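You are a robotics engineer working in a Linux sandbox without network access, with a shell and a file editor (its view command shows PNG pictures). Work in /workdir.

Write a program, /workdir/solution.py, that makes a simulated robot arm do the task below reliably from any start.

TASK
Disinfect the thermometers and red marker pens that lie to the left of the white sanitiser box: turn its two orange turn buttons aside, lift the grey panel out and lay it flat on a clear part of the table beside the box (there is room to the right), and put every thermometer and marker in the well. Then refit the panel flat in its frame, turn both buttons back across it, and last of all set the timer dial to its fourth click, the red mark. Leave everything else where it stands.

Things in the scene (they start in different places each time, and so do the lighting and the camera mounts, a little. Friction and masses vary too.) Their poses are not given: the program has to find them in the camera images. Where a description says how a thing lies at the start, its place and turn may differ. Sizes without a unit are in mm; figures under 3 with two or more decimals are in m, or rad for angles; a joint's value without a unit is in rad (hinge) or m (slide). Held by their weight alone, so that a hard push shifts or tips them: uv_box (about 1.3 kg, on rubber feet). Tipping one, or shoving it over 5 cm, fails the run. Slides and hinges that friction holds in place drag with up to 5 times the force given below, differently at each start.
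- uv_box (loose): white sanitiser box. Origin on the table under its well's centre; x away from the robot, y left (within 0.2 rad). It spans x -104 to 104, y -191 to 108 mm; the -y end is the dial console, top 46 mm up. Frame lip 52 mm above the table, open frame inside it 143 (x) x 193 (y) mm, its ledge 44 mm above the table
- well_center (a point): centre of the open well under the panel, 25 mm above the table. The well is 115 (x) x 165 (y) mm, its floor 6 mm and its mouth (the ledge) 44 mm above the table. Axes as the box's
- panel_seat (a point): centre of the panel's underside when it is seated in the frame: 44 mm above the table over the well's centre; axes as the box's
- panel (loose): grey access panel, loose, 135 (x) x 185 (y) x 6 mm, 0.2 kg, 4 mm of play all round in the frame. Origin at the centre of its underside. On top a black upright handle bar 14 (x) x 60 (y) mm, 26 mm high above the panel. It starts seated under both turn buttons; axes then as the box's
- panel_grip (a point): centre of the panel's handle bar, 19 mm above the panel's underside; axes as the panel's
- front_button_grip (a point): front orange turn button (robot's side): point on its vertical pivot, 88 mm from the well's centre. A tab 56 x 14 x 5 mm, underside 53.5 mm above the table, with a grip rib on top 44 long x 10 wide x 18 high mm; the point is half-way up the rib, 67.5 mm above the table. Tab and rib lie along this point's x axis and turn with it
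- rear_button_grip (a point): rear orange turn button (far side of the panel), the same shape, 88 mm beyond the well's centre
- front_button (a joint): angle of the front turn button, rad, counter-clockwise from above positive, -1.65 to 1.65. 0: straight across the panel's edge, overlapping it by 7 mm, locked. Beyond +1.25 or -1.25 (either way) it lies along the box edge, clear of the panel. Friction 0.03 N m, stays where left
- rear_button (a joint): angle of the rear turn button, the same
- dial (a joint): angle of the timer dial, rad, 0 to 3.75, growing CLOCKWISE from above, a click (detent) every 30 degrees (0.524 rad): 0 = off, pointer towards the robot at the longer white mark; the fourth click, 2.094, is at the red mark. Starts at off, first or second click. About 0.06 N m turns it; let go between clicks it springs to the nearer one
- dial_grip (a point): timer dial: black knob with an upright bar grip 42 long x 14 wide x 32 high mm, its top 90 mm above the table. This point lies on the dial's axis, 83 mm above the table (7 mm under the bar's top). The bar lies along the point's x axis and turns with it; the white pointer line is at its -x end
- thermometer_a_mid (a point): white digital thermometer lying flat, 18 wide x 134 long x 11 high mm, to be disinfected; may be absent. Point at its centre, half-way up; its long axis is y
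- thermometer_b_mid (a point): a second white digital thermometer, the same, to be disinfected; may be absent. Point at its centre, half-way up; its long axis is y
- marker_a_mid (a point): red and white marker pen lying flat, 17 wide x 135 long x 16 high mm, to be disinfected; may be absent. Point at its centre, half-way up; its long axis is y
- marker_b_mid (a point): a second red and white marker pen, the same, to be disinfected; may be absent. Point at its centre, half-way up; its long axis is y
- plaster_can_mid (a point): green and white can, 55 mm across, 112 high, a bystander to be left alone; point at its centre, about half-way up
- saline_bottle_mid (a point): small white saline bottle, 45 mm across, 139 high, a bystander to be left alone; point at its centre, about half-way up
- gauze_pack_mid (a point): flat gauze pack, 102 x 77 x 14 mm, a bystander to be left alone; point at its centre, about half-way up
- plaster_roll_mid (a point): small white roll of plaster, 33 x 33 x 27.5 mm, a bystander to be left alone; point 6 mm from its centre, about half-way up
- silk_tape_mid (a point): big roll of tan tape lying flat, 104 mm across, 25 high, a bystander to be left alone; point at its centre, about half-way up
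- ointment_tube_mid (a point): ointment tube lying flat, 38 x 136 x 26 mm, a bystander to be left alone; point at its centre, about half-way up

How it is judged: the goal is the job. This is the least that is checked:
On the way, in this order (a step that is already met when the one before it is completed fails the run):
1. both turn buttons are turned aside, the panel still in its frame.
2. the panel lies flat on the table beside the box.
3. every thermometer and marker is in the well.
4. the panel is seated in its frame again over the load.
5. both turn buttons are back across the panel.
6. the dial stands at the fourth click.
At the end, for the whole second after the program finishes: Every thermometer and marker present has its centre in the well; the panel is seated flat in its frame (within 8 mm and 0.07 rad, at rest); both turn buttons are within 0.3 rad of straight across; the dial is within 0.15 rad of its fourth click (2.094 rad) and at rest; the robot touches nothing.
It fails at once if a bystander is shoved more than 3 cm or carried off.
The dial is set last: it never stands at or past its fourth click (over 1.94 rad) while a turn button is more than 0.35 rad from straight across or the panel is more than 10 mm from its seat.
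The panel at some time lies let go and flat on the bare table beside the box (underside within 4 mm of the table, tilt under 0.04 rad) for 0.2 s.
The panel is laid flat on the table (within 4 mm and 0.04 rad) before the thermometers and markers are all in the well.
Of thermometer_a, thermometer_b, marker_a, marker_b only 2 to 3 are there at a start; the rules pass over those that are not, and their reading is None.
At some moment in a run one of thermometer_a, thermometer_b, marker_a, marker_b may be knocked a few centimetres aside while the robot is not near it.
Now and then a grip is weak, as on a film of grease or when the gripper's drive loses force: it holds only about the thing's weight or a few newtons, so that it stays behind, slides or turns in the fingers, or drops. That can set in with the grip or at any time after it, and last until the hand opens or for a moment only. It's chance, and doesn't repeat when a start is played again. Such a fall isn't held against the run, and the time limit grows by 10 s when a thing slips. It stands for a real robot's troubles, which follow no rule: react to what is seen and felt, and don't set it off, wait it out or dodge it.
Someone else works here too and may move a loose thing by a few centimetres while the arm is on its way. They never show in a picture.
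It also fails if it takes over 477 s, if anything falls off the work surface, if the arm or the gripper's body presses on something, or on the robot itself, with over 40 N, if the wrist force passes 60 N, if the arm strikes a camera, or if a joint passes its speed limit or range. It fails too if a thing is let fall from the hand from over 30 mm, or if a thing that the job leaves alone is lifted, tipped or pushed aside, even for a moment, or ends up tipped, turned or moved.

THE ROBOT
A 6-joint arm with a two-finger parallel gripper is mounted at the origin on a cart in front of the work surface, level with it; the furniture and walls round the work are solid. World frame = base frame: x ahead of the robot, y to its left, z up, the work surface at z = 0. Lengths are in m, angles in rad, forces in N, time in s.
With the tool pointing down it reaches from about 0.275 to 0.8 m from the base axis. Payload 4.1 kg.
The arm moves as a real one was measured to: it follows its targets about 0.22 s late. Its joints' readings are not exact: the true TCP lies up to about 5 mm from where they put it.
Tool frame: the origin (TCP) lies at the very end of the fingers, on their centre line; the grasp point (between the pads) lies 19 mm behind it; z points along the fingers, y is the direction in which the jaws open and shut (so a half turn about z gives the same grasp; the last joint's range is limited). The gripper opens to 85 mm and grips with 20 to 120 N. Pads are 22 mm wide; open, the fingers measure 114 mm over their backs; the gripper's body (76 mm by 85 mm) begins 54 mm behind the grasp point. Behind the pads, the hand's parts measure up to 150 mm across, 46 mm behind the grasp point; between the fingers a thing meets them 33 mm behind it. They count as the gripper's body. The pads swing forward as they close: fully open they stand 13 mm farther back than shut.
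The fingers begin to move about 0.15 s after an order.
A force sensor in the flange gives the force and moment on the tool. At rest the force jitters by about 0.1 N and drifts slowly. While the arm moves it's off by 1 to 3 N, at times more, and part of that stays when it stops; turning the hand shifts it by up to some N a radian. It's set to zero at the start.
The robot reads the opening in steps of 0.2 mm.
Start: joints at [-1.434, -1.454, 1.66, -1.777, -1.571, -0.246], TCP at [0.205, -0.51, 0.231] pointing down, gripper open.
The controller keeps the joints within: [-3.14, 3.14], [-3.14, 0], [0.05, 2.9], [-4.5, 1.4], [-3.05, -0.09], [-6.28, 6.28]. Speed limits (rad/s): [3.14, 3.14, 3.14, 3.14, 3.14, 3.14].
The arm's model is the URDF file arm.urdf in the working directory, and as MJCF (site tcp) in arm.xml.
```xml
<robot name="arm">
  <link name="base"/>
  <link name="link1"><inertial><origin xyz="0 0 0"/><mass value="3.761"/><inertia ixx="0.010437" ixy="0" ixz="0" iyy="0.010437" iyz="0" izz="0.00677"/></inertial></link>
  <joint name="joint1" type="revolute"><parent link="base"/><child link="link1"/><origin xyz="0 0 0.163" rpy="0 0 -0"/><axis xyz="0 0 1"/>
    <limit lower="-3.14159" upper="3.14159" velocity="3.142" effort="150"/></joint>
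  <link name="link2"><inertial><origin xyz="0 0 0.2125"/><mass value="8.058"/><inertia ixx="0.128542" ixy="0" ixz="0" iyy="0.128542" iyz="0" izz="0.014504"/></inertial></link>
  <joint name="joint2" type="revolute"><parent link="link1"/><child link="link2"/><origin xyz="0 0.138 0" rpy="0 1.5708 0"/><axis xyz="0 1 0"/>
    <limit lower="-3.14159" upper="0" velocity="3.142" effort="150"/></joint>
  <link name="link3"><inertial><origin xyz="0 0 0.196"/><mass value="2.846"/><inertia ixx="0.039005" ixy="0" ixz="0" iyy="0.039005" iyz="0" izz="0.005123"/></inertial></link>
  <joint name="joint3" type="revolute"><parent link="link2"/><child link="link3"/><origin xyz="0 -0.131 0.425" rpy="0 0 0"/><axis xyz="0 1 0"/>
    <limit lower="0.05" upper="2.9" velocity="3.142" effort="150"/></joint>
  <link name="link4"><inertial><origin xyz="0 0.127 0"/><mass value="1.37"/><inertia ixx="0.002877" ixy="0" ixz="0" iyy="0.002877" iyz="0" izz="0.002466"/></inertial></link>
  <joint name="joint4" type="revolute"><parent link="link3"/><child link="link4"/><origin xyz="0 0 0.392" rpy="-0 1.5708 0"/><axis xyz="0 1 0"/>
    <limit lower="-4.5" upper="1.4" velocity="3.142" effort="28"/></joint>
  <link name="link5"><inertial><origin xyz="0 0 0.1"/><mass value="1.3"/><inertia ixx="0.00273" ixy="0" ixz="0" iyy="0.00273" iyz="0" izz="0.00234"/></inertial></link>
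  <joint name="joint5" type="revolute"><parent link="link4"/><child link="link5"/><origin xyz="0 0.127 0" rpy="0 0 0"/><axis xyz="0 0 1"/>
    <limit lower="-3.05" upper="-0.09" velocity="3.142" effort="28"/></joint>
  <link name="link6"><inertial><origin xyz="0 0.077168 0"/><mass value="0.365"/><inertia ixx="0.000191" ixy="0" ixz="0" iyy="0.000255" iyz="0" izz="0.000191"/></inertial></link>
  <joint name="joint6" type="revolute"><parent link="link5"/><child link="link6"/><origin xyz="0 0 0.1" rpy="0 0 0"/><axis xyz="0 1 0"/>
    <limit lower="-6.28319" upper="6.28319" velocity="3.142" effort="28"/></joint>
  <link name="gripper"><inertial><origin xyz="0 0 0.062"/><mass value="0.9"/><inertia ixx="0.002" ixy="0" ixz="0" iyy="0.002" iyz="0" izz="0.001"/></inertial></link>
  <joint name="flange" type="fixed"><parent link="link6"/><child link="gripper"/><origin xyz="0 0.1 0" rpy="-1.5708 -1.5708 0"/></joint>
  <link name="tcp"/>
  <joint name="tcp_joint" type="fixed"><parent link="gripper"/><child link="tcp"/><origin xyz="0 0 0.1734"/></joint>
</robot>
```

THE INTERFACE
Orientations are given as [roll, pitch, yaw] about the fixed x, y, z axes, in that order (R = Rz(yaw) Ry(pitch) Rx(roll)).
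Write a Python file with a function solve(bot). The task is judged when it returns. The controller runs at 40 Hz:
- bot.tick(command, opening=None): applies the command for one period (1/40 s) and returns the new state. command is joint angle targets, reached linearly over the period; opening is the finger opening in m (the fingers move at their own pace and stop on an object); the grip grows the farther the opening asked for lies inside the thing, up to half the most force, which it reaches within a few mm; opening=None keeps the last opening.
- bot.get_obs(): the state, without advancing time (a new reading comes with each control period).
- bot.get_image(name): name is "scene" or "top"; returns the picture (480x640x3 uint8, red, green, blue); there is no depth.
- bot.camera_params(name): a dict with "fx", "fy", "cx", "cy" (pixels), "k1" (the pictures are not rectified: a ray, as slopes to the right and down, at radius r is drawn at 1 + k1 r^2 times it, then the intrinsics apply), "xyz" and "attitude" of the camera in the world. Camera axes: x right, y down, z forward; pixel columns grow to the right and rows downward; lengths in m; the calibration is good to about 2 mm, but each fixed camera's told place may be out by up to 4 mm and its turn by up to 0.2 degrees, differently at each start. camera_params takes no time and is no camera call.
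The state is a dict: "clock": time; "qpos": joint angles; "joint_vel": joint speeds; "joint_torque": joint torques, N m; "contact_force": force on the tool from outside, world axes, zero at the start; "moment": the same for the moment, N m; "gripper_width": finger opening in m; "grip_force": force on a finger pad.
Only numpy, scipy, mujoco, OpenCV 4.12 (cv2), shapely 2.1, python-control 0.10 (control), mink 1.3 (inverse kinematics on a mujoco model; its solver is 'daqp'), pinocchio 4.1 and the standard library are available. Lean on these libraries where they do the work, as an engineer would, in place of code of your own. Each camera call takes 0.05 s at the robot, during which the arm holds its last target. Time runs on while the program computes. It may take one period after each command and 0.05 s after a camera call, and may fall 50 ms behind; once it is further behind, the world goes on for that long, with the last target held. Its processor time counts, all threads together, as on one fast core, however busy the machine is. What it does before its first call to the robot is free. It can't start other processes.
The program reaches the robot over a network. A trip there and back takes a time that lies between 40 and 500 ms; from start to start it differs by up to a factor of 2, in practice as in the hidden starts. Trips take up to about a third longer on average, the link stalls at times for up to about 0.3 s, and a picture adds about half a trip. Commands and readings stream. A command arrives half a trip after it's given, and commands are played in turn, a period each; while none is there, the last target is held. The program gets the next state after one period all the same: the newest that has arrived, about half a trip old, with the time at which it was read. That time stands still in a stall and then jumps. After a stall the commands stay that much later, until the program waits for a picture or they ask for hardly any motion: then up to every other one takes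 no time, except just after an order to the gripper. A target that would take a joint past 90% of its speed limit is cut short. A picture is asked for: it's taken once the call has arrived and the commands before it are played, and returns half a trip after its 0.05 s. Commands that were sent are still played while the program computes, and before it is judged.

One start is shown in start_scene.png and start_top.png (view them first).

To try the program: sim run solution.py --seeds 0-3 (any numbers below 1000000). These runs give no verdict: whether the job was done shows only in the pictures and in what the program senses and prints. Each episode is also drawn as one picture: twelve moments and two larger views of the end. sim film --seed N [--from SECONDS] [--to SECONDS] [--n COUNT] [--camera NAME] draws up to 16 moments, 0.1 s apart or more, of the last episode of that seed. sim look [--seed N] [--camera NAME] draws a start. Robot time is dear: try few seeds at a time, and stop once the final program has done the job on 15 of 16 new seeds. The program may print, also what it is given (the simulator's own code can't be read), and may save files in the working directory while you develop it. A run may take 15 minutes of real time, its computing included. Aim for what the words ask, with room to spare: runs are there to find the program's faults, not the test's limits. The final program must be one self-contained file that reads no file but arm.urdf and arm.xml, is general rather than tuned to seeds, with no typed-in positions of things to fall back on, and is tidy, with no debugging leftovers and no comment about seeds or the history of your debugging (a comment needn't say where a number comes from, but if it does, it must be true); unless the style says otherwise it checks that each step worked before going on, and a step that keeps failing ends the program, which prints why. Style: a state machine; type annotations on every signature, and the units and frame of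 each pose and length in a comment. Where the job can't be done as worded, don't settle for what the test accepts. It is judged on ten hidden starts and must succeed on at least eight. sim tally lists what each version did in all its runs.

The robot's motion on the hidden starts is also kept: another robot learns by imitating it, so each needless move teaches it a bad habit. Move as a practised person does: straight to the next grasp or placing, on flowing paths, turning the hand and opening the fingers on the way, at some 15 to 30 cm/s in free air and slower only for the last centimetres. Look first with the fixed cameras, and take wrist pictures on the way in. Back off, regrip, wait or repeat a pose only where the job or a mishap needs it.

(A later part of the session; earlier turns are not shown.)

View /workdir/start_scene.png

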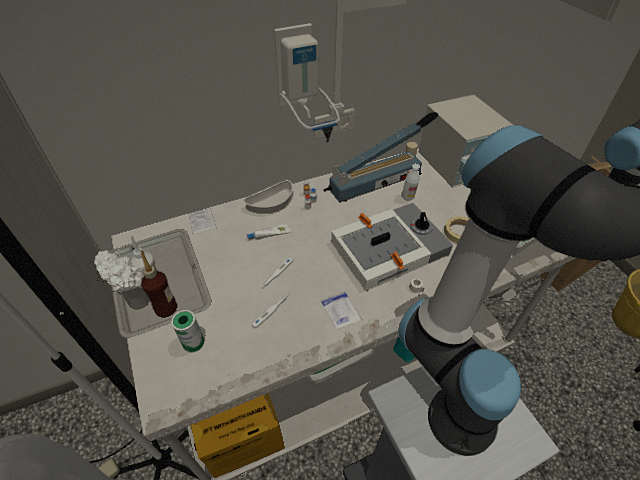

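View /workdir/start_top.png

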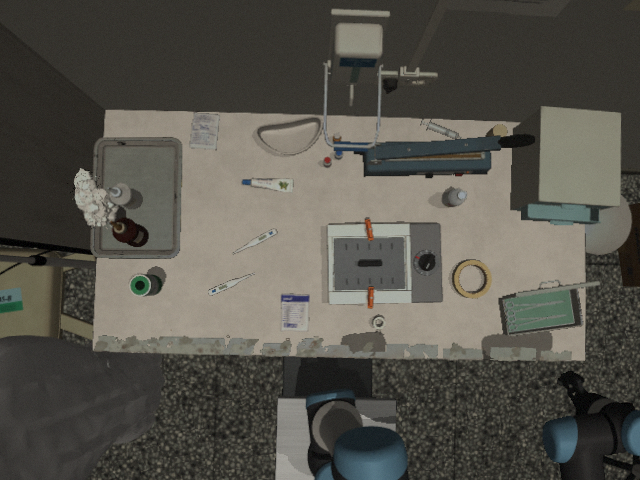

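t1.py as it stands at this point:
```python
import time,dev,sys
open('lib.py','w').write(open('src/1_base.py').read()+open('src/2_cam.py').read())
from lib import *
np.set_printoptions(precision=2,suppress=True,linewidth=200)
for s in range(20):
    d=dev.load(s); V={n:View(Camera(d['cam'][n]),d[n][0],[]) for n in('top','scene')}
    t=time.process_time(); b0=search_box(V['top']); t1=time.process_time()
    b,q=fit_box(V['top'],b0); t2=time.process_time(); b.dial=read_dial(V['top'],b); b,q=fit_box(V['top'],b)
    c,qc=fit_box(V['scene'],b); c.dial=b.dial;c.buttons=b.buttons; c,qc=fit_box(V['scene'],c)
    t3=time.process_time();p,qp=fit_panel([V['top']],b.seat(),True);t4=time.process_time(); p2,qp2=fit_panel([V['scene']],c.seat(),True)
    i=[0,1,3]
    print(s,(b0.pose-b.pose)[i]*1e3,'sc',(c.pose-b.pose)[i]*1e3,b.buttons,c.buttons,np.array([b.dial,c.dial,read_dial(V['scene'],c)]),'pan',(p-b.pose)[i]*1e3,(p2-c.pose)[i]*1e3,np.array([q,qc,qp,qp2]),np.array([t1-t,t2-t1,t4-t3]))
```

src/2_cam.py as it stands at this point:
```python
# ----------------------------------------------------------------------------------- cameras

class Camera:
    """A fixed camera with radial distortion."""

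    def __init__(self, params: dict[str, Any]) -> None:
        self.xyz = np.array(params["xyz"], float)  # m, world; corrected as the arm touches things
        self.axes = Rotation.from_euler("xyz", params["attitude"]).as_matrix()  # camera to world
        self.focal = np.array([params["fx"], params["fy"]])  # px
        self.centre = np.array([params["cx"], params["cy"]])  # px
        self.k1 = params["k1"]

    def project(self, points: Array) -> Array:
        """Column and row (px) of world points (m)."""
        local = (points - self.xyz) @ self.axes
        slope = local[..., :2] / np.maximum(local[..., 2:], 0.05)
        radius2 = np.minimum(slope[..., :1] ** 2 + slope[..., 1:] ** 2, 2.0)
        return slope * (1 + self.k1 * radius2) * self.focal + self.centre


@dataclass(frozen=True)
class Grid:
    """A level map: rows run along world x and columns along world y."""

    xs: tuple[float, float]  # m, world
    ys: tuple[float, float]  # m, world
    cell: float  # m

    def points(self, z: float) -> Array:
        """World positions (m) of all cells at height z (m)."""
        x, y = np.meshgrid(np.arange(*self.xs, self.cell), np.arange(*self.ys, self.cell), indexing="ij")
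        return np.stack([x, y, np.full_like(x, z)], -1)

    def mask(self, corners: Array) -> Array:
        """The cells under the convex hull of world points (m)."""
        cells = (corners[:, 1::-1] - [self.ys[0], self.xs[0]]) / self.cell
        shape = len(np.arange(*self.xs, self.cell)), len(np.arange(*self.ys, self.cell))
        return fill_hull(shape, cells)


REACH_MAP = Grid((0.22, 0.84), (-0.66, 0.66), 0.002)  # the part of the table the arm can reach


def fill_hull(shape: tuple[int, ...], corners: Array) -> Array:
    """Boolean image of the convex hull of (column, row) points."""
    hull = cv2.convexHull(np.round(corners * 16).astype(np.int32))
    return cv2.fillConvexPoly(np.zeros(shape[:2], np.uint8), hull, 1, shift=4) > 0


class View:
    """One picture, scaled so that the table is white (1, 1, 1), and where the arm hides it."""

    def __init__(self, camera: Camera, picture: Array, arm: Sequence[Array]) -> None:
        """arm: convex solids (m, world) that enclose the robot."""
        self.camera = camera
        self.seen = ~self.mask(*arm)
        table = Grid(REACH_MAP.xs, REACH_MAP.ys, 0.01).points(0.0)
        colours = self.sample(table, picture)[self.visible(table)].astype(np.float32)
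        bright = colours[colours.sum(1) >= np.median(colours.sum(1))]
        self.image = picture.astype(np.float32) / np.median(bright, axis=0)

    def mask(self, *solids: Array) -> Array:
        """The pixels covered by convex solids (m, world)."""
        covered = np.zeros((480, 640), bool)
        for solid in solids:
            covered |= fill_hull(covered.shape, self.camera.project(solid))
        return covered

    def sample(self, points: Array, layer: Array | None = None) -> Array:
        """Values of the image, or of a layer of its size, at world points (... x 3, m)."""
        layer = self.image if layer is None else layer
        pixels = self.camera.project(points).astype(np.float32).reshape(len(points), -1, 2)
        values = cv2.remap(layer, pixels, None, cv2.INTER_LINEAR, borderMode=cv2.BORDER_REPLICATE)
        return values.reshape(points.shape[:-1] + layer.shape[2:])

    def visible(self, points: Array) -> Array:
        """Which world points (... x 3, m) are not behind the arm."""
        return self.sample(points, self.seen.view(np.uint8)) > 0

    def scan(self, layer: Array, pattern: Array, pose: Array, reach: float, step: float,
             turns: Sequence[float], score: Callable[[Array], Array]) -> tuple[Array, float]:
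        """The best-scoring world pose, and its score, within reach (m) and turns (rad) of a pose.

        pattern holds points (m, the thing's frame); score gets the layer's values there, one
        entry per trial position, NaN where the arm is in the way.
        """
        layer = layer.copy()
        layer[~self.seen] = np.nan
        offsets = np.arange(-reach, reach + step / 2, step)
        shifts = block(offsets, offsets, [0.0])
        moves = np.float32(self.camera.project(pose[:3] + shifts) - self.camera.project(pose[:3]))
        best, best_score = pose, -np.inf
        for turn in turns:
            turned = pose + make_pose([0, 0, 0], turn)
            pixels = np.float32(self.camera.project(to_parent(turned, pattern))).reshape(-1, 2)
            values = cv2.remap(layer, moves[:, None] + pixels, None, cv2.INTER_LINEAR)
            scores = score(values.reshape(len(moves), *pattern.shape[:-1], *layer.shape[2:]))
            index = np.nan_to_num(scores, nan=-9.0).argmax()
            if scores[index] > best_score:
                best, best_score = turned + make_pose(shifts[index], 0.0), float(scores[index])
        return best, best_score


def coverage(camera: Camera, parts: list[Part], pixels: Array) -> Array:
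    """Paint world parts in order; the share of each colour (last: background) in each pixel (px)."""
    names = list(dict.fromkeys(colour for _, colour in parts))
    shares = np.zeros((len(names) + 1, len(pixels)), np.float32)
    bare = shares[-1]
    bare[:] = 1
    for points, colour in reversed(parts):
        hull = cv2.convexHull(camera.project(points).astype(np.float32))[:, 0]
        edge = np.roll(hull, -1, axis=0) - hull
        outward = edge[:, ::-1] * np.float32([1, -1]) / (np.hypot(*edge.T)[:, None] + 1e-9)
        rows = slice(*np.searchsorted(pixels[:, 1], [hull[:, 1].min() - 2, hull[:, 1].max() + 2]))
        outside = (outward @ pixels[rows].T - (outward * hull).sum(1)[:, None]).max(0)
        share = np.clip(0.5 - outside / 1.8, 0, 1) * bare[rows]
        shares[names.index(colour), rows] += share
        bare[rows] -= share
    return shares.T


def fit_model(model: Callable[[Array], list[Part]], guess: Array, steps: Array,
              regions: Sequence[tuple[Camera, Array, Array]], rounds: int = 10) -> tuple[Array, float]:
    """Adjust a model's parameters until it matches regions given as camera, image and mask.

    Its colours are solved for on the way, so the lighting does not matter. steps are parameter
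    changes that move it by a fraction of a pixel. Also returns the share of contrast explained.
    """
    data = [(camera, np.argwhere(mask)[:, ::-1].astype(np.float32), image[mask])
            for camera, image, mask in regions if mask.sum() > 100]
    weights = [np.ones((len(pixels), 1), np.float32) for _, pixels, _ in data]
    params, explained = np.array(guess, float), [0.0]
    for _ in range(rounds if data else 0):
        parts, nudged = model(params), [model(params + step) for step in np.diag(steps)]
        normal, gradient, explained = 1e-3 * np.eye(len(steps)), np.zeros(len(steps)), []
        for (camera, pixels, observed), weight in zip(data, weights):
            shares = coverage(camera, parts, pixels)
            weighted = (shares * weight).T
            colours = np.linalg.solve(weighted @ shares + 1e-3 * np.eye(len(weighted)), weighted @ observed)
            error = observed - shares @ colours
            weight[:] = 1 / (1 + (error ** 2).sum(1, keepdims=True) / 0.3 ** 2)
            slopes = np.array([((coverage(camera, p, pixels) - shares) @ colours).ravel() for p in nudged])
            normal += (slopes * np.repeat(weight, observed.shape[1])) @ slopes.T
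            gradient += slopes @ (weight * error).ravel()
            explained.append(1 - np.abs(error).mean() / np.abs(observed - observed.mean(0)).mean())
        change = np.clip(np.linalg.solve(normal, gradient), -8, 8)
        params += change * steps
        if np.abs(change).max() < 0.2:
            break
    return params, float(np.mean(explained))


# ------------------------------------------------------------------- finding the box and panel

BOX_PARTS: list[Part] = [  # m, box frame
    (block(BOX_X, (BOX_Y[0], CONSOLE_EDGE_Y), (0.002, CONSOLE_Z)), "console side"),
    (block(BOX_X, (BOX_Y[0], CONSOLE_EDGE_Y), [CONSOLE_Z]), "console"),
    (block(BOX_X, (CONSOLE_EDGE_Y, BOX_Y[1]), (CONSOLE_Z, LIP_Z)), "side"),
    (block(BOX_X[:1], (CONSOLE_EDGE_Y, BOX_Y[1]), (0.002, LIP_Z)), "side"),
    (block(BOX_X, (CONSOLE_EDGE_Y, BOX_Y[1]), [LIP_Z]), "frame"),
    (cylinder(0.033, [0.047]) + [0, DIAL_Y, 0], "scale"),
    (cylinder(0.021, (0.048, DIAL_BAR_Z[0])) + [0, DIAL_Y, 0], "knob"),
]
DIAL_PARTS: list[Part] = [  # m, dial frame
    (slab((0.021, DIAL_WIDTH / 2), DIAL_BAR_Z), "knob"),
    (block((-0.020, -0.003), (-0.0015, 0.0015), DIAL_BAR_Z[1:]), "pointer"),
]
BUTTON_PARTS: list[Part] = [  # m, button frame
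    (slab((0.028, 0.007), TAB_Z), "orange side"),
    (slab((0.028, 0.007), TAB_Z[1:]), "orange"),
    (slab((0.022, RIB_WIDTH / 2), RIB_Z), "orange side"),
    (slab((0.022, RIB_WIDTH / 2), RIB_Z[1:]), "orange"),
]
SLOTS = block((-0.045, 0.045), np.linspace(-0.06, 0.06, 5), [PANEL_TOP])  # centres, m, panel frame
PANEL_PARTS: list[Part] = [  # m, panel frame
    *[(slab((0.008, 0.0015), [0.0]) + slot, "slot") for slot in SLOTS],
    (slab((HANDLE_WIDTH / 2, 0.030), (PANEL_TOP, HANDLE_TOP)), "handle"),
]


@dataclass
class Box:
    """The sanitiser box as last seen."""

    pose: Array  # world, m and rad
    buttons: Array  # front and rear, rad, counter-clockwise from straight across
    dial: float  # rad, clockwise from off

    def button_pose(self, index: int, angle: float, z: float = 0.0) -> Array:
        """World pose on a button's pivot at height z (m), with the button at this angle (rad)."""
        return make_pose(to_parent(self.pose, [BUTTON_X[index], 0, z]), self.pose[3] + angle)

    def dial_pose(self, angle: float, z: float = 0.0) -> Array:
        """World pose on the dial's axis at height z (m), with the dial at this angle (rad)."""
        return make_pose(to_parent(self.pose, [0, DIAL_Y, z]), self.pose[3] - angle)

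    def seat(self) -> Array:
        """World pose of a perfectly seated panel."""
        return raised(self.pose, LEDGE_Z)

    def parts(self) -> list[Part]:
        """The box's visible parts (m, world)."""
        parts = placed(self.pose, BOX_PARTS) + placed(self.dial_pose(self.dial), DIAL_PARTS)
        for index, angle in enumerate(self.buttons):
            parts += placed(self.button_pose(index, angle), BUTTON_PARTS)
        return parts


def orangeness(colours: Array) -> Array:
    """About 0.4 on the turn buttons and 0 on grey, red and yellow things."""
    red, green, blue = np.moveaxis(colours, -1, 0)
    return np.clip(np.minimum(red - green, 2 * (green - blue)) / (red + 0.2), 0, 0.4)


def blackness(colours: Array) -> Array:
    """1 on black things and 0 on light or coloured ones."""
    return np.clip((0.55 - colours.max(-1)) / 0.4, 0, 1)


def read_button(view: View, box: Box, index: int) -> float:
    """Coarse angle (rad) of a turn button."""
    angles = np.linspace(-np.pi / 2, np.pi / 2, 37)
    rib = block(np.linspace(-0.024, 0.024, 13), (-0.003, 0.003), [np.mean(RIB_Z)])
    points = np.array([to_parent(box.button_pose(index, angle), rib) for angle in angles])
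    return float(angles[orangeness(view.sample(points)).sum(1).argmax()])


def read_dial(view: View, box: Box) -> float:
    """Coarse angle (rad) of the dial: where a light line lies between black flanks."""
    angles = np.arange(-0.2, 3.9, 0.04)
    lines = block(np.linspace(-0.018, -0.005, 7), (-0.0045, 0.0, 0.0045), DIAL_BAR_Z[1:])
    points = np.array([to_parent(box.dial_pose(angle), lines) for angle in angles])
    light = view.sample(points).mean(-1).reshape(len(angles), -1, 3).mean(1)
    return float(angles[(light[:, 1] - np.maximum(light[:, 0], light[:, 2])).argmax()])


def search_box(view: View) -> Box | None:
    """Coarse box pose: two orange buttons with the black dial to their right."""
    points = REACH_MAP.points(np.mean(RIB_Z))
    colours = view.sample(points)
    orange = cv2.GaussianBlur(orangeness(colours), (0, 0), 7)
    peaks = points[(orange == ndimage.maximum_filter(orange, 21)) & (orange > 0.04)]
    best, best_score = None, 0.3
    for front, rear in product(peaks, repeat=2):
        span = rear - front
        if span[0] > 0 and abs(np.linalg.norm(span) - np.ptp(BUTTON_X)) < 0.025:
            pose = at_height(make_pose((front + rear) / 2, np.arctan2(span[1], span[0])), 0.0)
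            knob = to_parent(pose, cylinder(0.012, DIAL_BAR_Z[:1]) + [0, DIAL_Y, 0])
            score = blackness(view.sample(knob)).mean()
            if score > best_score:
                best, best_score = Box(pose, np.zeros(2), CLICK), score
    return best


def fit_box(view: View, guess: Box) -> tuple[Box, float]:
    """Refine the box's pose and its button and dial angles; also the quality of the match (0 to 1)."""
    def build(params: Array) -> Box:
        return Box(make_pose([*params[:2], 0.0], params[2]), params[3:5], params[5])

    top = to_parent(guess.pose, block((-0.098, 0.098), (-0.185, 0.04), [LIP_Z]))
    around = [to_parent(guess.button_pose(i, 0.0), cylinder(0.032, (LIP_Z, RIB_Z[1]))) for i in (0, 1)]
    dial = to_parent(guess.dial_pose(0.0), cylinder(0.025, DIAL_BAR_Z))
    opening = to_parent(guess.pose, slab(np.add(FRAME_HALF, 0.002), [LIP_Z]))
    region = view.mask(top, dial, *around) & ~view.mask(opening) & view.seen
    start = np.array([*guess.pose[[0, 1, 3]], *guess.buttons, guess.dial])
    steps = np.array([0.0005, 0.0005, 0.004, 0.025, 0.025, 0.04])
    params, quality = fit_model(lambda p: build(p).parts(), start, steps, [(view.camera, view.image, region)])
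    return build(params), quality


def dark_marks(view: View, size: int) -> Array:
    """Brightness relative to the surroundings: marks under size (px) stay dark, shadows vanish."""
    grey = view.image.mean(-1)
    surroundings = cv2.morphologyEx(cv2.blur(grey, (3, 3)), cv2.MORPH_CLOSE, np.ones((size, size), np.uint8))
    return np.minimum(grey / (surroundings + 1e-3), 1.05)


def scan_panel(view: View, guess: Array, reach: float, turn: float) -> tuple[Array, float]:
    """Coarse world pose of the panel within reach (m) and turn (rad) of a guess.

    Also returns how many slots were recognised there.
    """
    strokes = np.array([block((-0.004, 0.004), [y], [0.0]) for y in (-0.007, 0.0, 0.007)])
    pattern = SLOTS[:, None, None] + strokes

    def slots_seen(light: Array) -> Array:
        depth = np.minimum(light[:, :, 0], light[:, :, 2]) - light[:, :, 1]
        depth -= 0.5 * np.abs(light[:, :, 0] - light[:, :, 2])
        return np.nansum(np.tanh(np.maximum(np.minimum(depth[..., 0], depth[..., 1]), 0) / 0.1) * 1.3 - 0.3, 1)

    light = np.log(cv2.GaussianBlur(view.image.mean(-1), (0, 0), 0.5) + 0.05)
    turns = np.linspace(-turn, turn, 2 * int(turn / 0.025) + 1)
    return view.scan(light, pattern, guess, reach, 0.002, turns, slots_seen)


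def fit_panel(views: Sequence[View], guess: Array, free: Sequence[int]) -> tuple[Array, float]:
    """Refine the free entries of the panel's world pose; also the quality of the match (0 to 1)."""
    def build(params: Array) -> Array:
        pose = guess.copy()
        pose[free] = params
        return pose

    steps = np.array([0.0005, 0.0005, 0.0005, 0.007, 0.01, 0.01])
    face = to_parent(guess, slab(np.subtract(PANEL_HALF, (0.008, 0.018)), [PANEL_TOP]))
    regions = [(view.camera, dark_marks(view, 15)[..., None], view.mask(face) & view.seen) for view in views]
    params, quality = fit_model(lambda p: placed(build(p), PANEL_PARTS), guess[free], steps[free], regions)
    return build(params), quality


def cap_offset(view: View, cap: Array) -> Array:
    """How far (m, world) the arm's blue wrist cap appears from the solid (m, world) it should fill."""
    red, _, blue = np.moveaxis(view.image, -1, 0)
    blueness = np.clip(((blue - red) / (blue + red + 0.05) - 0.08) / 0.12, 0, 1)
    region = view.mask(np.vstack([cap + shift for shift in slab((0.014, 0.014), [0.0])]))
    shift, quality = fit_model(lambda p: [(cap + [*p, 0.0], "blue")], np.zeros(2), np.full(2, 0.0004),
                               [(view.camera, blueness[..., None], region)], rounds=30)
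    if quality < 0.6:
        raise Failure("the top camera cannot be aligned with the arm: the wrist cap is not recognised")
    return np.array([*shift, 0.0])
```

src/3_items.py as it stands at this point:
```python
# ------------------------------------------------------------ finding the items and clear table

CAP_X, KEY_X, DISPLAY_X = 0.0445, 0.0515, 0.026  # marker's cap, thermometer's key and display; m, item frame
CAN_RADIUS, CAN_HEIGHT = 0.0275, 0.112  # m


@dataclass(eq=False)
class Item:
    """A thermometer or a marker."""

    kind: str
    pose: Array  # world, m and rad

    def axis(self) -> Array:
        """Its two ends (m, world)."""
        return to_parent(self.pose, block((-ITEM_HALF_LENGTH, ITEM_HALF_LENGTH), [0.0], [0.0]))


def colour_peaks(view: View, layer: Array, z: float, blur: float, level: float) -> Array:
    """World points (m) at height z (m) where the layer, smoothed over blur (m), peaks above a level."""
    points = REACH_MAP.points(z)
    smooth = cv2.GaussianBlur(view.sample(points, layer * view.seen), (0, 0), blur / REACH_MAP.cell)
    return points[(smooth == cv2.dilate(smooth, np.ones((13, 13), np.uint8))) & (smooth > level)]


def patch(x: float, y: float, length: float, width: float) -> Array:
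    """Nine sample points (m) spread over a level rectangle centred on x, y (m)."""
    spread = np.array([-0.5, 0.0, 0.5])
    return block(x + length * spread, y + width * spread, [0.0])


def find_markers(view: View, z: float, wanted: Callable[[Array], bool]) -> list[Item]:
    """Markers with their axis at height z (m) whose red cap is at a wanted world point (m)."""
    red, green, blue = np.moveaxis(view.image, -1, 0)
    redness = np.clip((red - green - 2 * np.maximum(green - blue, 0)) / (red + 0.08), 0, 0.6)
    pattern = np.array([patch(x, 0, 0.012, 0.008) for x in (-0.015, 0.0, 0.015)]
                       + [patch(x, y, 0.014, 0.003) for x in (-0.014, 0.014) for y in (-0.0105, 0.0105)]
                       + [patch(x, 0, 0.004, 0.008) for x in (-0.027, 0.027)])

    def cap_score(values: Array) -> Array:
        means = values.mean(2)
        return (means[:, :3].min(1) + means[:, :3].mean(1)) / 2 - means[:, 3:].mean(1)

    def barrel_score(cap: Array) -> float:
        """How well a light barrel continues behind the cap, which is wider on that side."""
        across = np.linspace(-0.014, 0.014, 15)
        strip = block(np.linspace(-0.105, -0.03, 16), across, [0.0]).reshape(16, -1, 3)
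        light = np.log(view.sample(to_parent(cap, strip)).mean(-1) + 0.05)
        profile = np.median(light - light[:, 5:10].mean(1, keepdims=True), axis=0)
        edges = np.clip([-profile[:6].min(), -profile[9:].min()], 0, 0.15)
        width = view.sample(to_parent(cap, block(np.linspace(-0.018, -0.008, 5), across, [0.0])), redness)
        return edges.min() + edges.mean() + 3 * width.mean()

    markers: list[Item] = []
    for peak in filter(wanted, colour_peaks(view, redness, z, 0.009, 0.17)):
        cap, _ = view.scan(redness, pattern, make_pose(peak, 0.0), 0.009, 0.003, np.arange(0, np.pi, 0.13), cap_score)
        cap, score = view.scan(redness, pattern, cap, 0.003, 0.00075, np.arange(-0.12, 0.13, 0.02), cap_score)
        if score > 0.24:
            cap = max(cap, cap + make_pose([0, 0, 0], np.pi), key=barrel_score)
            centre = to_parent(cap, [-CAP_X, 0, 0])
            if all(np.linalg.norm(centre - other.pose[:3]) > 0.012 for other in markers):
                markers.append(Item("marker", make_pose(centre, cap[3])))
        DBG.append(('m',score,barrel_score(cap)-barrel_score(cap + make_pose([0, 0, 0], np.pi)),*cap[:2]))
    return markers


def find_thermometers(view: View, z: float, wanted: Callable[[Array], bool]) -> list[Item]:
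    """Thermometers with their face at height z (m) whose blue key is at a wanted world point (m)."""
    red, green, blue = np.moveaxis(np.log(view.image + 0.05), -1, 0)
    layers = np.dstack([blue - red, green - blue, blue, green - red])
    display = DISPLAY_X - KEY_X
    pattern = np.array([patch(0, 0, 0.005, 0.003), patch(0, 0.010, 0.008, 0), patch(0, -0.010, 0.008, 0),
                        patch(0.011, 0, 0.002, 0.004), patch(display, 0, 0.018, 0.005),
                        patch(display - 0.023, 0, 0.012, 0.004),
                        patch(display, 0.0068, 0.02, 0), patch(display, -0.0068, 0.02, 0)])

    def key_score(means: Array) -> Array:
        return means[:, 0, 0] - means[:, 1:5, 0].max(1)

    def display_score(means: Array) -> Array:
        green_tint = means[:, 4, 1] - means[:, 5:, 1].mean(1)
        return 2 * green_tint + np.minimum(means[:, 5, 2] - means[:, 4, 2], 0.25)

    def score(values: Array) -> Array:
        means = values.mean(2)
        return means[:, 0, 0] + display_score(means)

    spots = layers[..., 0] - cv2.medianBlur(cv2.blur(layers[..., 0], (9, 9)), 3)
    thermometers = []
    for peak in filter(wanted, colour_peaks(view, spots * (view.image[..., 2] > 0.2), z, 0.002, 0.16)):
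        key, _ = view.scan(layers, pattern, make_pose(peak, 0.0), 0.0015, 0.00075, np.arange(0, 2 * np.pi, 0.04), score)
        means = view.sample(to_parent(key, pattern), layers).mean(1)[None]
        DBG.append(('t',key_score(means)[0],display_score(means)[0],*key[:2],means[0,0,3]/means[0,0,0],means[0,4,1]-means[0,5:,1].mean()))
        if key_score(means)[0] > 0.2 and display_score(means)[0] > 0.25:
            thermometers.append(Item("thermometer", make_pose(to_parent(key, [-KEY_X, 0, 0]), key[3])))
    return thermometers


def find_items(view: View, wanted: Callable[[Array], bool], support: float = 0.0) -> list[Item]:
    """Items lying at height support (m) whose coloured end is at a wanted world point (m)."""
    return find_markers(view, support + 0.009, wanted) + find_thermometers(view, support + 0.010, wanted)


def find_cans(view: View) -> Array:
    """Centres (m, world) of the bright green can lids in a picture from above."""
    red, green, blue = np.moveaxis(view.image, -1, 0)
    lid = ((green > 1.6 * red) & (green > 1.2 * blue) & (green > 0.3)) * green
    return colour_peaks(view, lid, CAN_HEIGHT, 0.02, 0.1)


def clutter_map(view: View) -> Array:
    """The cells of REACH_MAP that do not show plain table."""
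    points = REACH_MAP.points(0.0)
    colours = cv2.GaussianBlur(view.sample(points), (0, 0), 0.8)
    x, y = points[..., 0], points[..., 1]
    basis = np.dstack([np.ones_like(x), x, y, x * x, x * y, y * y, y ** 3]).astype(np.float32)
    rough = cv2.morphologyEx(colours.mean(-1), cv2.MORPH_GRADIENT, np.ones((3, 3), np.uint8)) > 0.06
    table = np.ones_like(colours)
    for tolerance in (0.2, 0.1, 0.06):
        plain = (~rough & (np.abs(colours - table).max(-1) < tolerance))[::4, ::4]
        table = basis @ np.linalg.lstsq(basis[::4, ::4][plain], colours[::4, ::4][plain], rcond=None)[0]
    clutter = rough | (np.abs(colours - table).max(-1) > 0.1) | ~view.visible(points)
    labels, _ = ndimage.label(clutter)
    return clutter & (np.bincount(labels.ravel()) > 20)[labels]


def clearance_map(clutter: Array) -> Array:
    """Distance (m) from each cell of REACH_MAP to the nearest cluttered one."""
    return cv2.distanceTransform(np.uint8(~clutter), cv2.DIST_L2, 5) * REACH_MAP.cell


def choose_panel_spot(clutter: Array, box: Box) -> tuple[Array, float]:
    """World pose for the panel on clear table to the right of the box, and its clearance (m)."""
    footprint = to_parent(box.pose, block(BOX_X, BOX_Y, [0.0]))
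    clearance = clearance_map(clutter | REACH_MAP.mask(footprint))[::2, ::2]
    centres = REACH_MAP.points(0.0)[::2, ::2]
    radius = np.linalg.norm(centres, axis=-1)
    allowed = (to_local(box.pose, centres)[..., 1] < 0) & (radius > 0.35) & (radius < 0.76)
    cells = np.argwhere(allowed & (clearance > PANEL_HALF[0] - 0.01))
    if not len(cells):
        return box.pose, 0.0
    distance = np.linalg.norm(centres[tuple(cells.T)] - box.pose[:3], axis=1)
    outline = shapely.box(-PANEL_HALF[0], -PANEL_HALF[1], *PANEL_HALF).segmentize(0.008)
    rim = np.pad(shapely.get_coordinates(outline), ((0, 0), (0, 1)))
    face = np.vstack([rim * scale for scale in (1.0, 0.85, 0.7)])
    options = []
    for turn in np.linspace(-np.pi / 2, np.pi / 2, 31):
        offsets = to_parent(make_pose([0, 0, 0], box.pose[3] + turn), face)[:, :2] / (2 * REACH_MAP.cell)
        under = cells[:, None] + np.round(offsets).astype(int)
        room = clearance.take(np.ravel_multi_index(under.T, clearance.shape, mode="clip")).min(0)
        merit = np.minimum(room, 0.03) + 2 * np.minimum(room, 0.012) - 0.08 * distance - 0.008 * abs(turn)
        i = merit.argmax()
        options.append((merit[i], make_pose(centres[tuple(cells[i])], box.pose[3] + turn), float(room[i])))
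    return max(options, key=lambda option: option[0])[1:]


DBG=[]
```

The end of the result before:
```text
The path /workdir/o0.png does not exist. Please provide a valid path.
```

```bash
cd /workdir; ls data/top* | wc -l; python3 - <<'E'
p='src/2_cam.py';s=open(p).read()
a=s.index('        best, best_score = pose, -np.inf');b=s.index('def coverage(')
s=s[:a]+'''        x, y, z = (pattern.reshape(-1, 3) @ rotation(pose).T).T
        cos, sin = np.cos(turns)[:, None], np.sin(turns)[:, None]
        points = np.dstack(np.broadcast_arrays(cos * x - sin * y, sin * x + cos * y, z)) + pose[:3]
        pixels = np.float32(self.camera.project(points))
        scores = []
        for batch in np.array_split(pixels, min(len(turns), 1 + len(turns) * len(moves) // 5000)):
            values = cv2.remap(layer, np.vstack(batch[:, None] + moves[:, None]), None, cv2.INTER_LINEAR)
            scores.append(score(values.reshape(-1, *pattern.shape[:-1], *layer.shape[2:])))
        scores = np.nan_to_num(np.concatenate(scores), nan=-9.0)
        turn, shift = divmod(scores.argmax(), len(moves))
        return pose + make_pose(shifts[shift], turns[turn]), float(scores.max())


'''+s[b:]
s=s.replace('turns: Sequence[float], score','turns: Array, score')
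s=s.replace('''        layer = layer.copy()
        layer[~self.seen] = np.nan
''','').replace('''entry per trial position, NaN where the arm is in the way.''','''entry per trial pose.''')
s=s.replace('''    def scan(self''','''    def without_arm(self, layer: Array) -> Array:
        """A copy of the layer with NaN where the arm is in the way."""
        layer = layer.copy()
        layer[~self.seen] = np.nan
        return layer

    def scan(self''').replace('view.scan(light,','view.scan(view.without_arm(light),')
open(p,'w').write(s)
p='src/3_items.py';s=open(p).read()
s=s.replace("0.0015, 0.00075, np.arange(0, 2 * np.pi, 0.04), score)","0.001, 0.001, np.arange(0, 2 * np.pi, 0.03), score)")
s=s.replace("means[0,4,1]-means[0,5:,1].mean()))","means[0,4,1]-means[0,5:,1].mean(),means[0,1:4,0].max(),means[0,4,1]))")
open(p,'w').write(s)
E
cat >> t3.py <<'E'
f,a=P.subplots(2,2,figsize=(18,12));a=a.ravel();k=t[:,0]>.05;t=t[k]
for x,j in zip(a,(1,4,5,6)): x.scatter(t[:,0],t[:,j],c=t[:,2],cmap='jet');x.set_title(str(j));x.grid()
P.tight_layout();P.savefig('m2.png')
E
OMP_NUM_THREADS=1 python3 t3.py | tail -17
```

View /workdir/m2.png

View /workdir/o1.png

```text
60
143 5  room 32 1 [0.88 9.85 0.15 0.11 0.34 0.12]
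144 4  room 30 1 [0.83 8.71 0.2  0.1  0.15 0.11]
145 5  room 26 1 [0.86 9.96 0.27 0.11 0.16 0.11]
146 5  room 0 1 [0.76 9.75 0.18 0.09 0.01 0.11]
147 5  room 22 1 [0.85 9.96 0.27 0.1  0.22 0.1 ]
148 4  room 30 1 [0.81 9.52 0.28 0.1  0.11 0.11]
149 6  room 20 1 [0.88 9.86 0.27 0.12 0.29 0.11]
150 6  room 30 1 [0.81 9.92 0.23 0.11 0.29 0.11]
151 4  room 30 1 [0.7  6.65 0.14 0.11 0.21 0.1 ]
152 2  room 30 1 [0.89 9.93 0.21 0.11 0.42 0.1 ]
153 4  room 26 1 [0.81 9.64 0.22 0.12 0.11 0.12]
154 7  room 10 1 [0.61 8.8  0.26 0.1  0.08 0.11]
155 4  room 23 1 [0.8  9.81 0.21 0.11 0.32 0.11]
156 4  room 14 1 [0.81 9.84 0.26 0.11 0.07 0.11]
157 5  room 29 1 [0.87 9.76 0.24 0.11 0.12 0.11]
158 4  room 30 1 [0.89 8.92 0.15 0.11 0.24 0.11]
159 3  room 31 1 [0.85 9.12 0.28 0.11 0.11 0.11]
```

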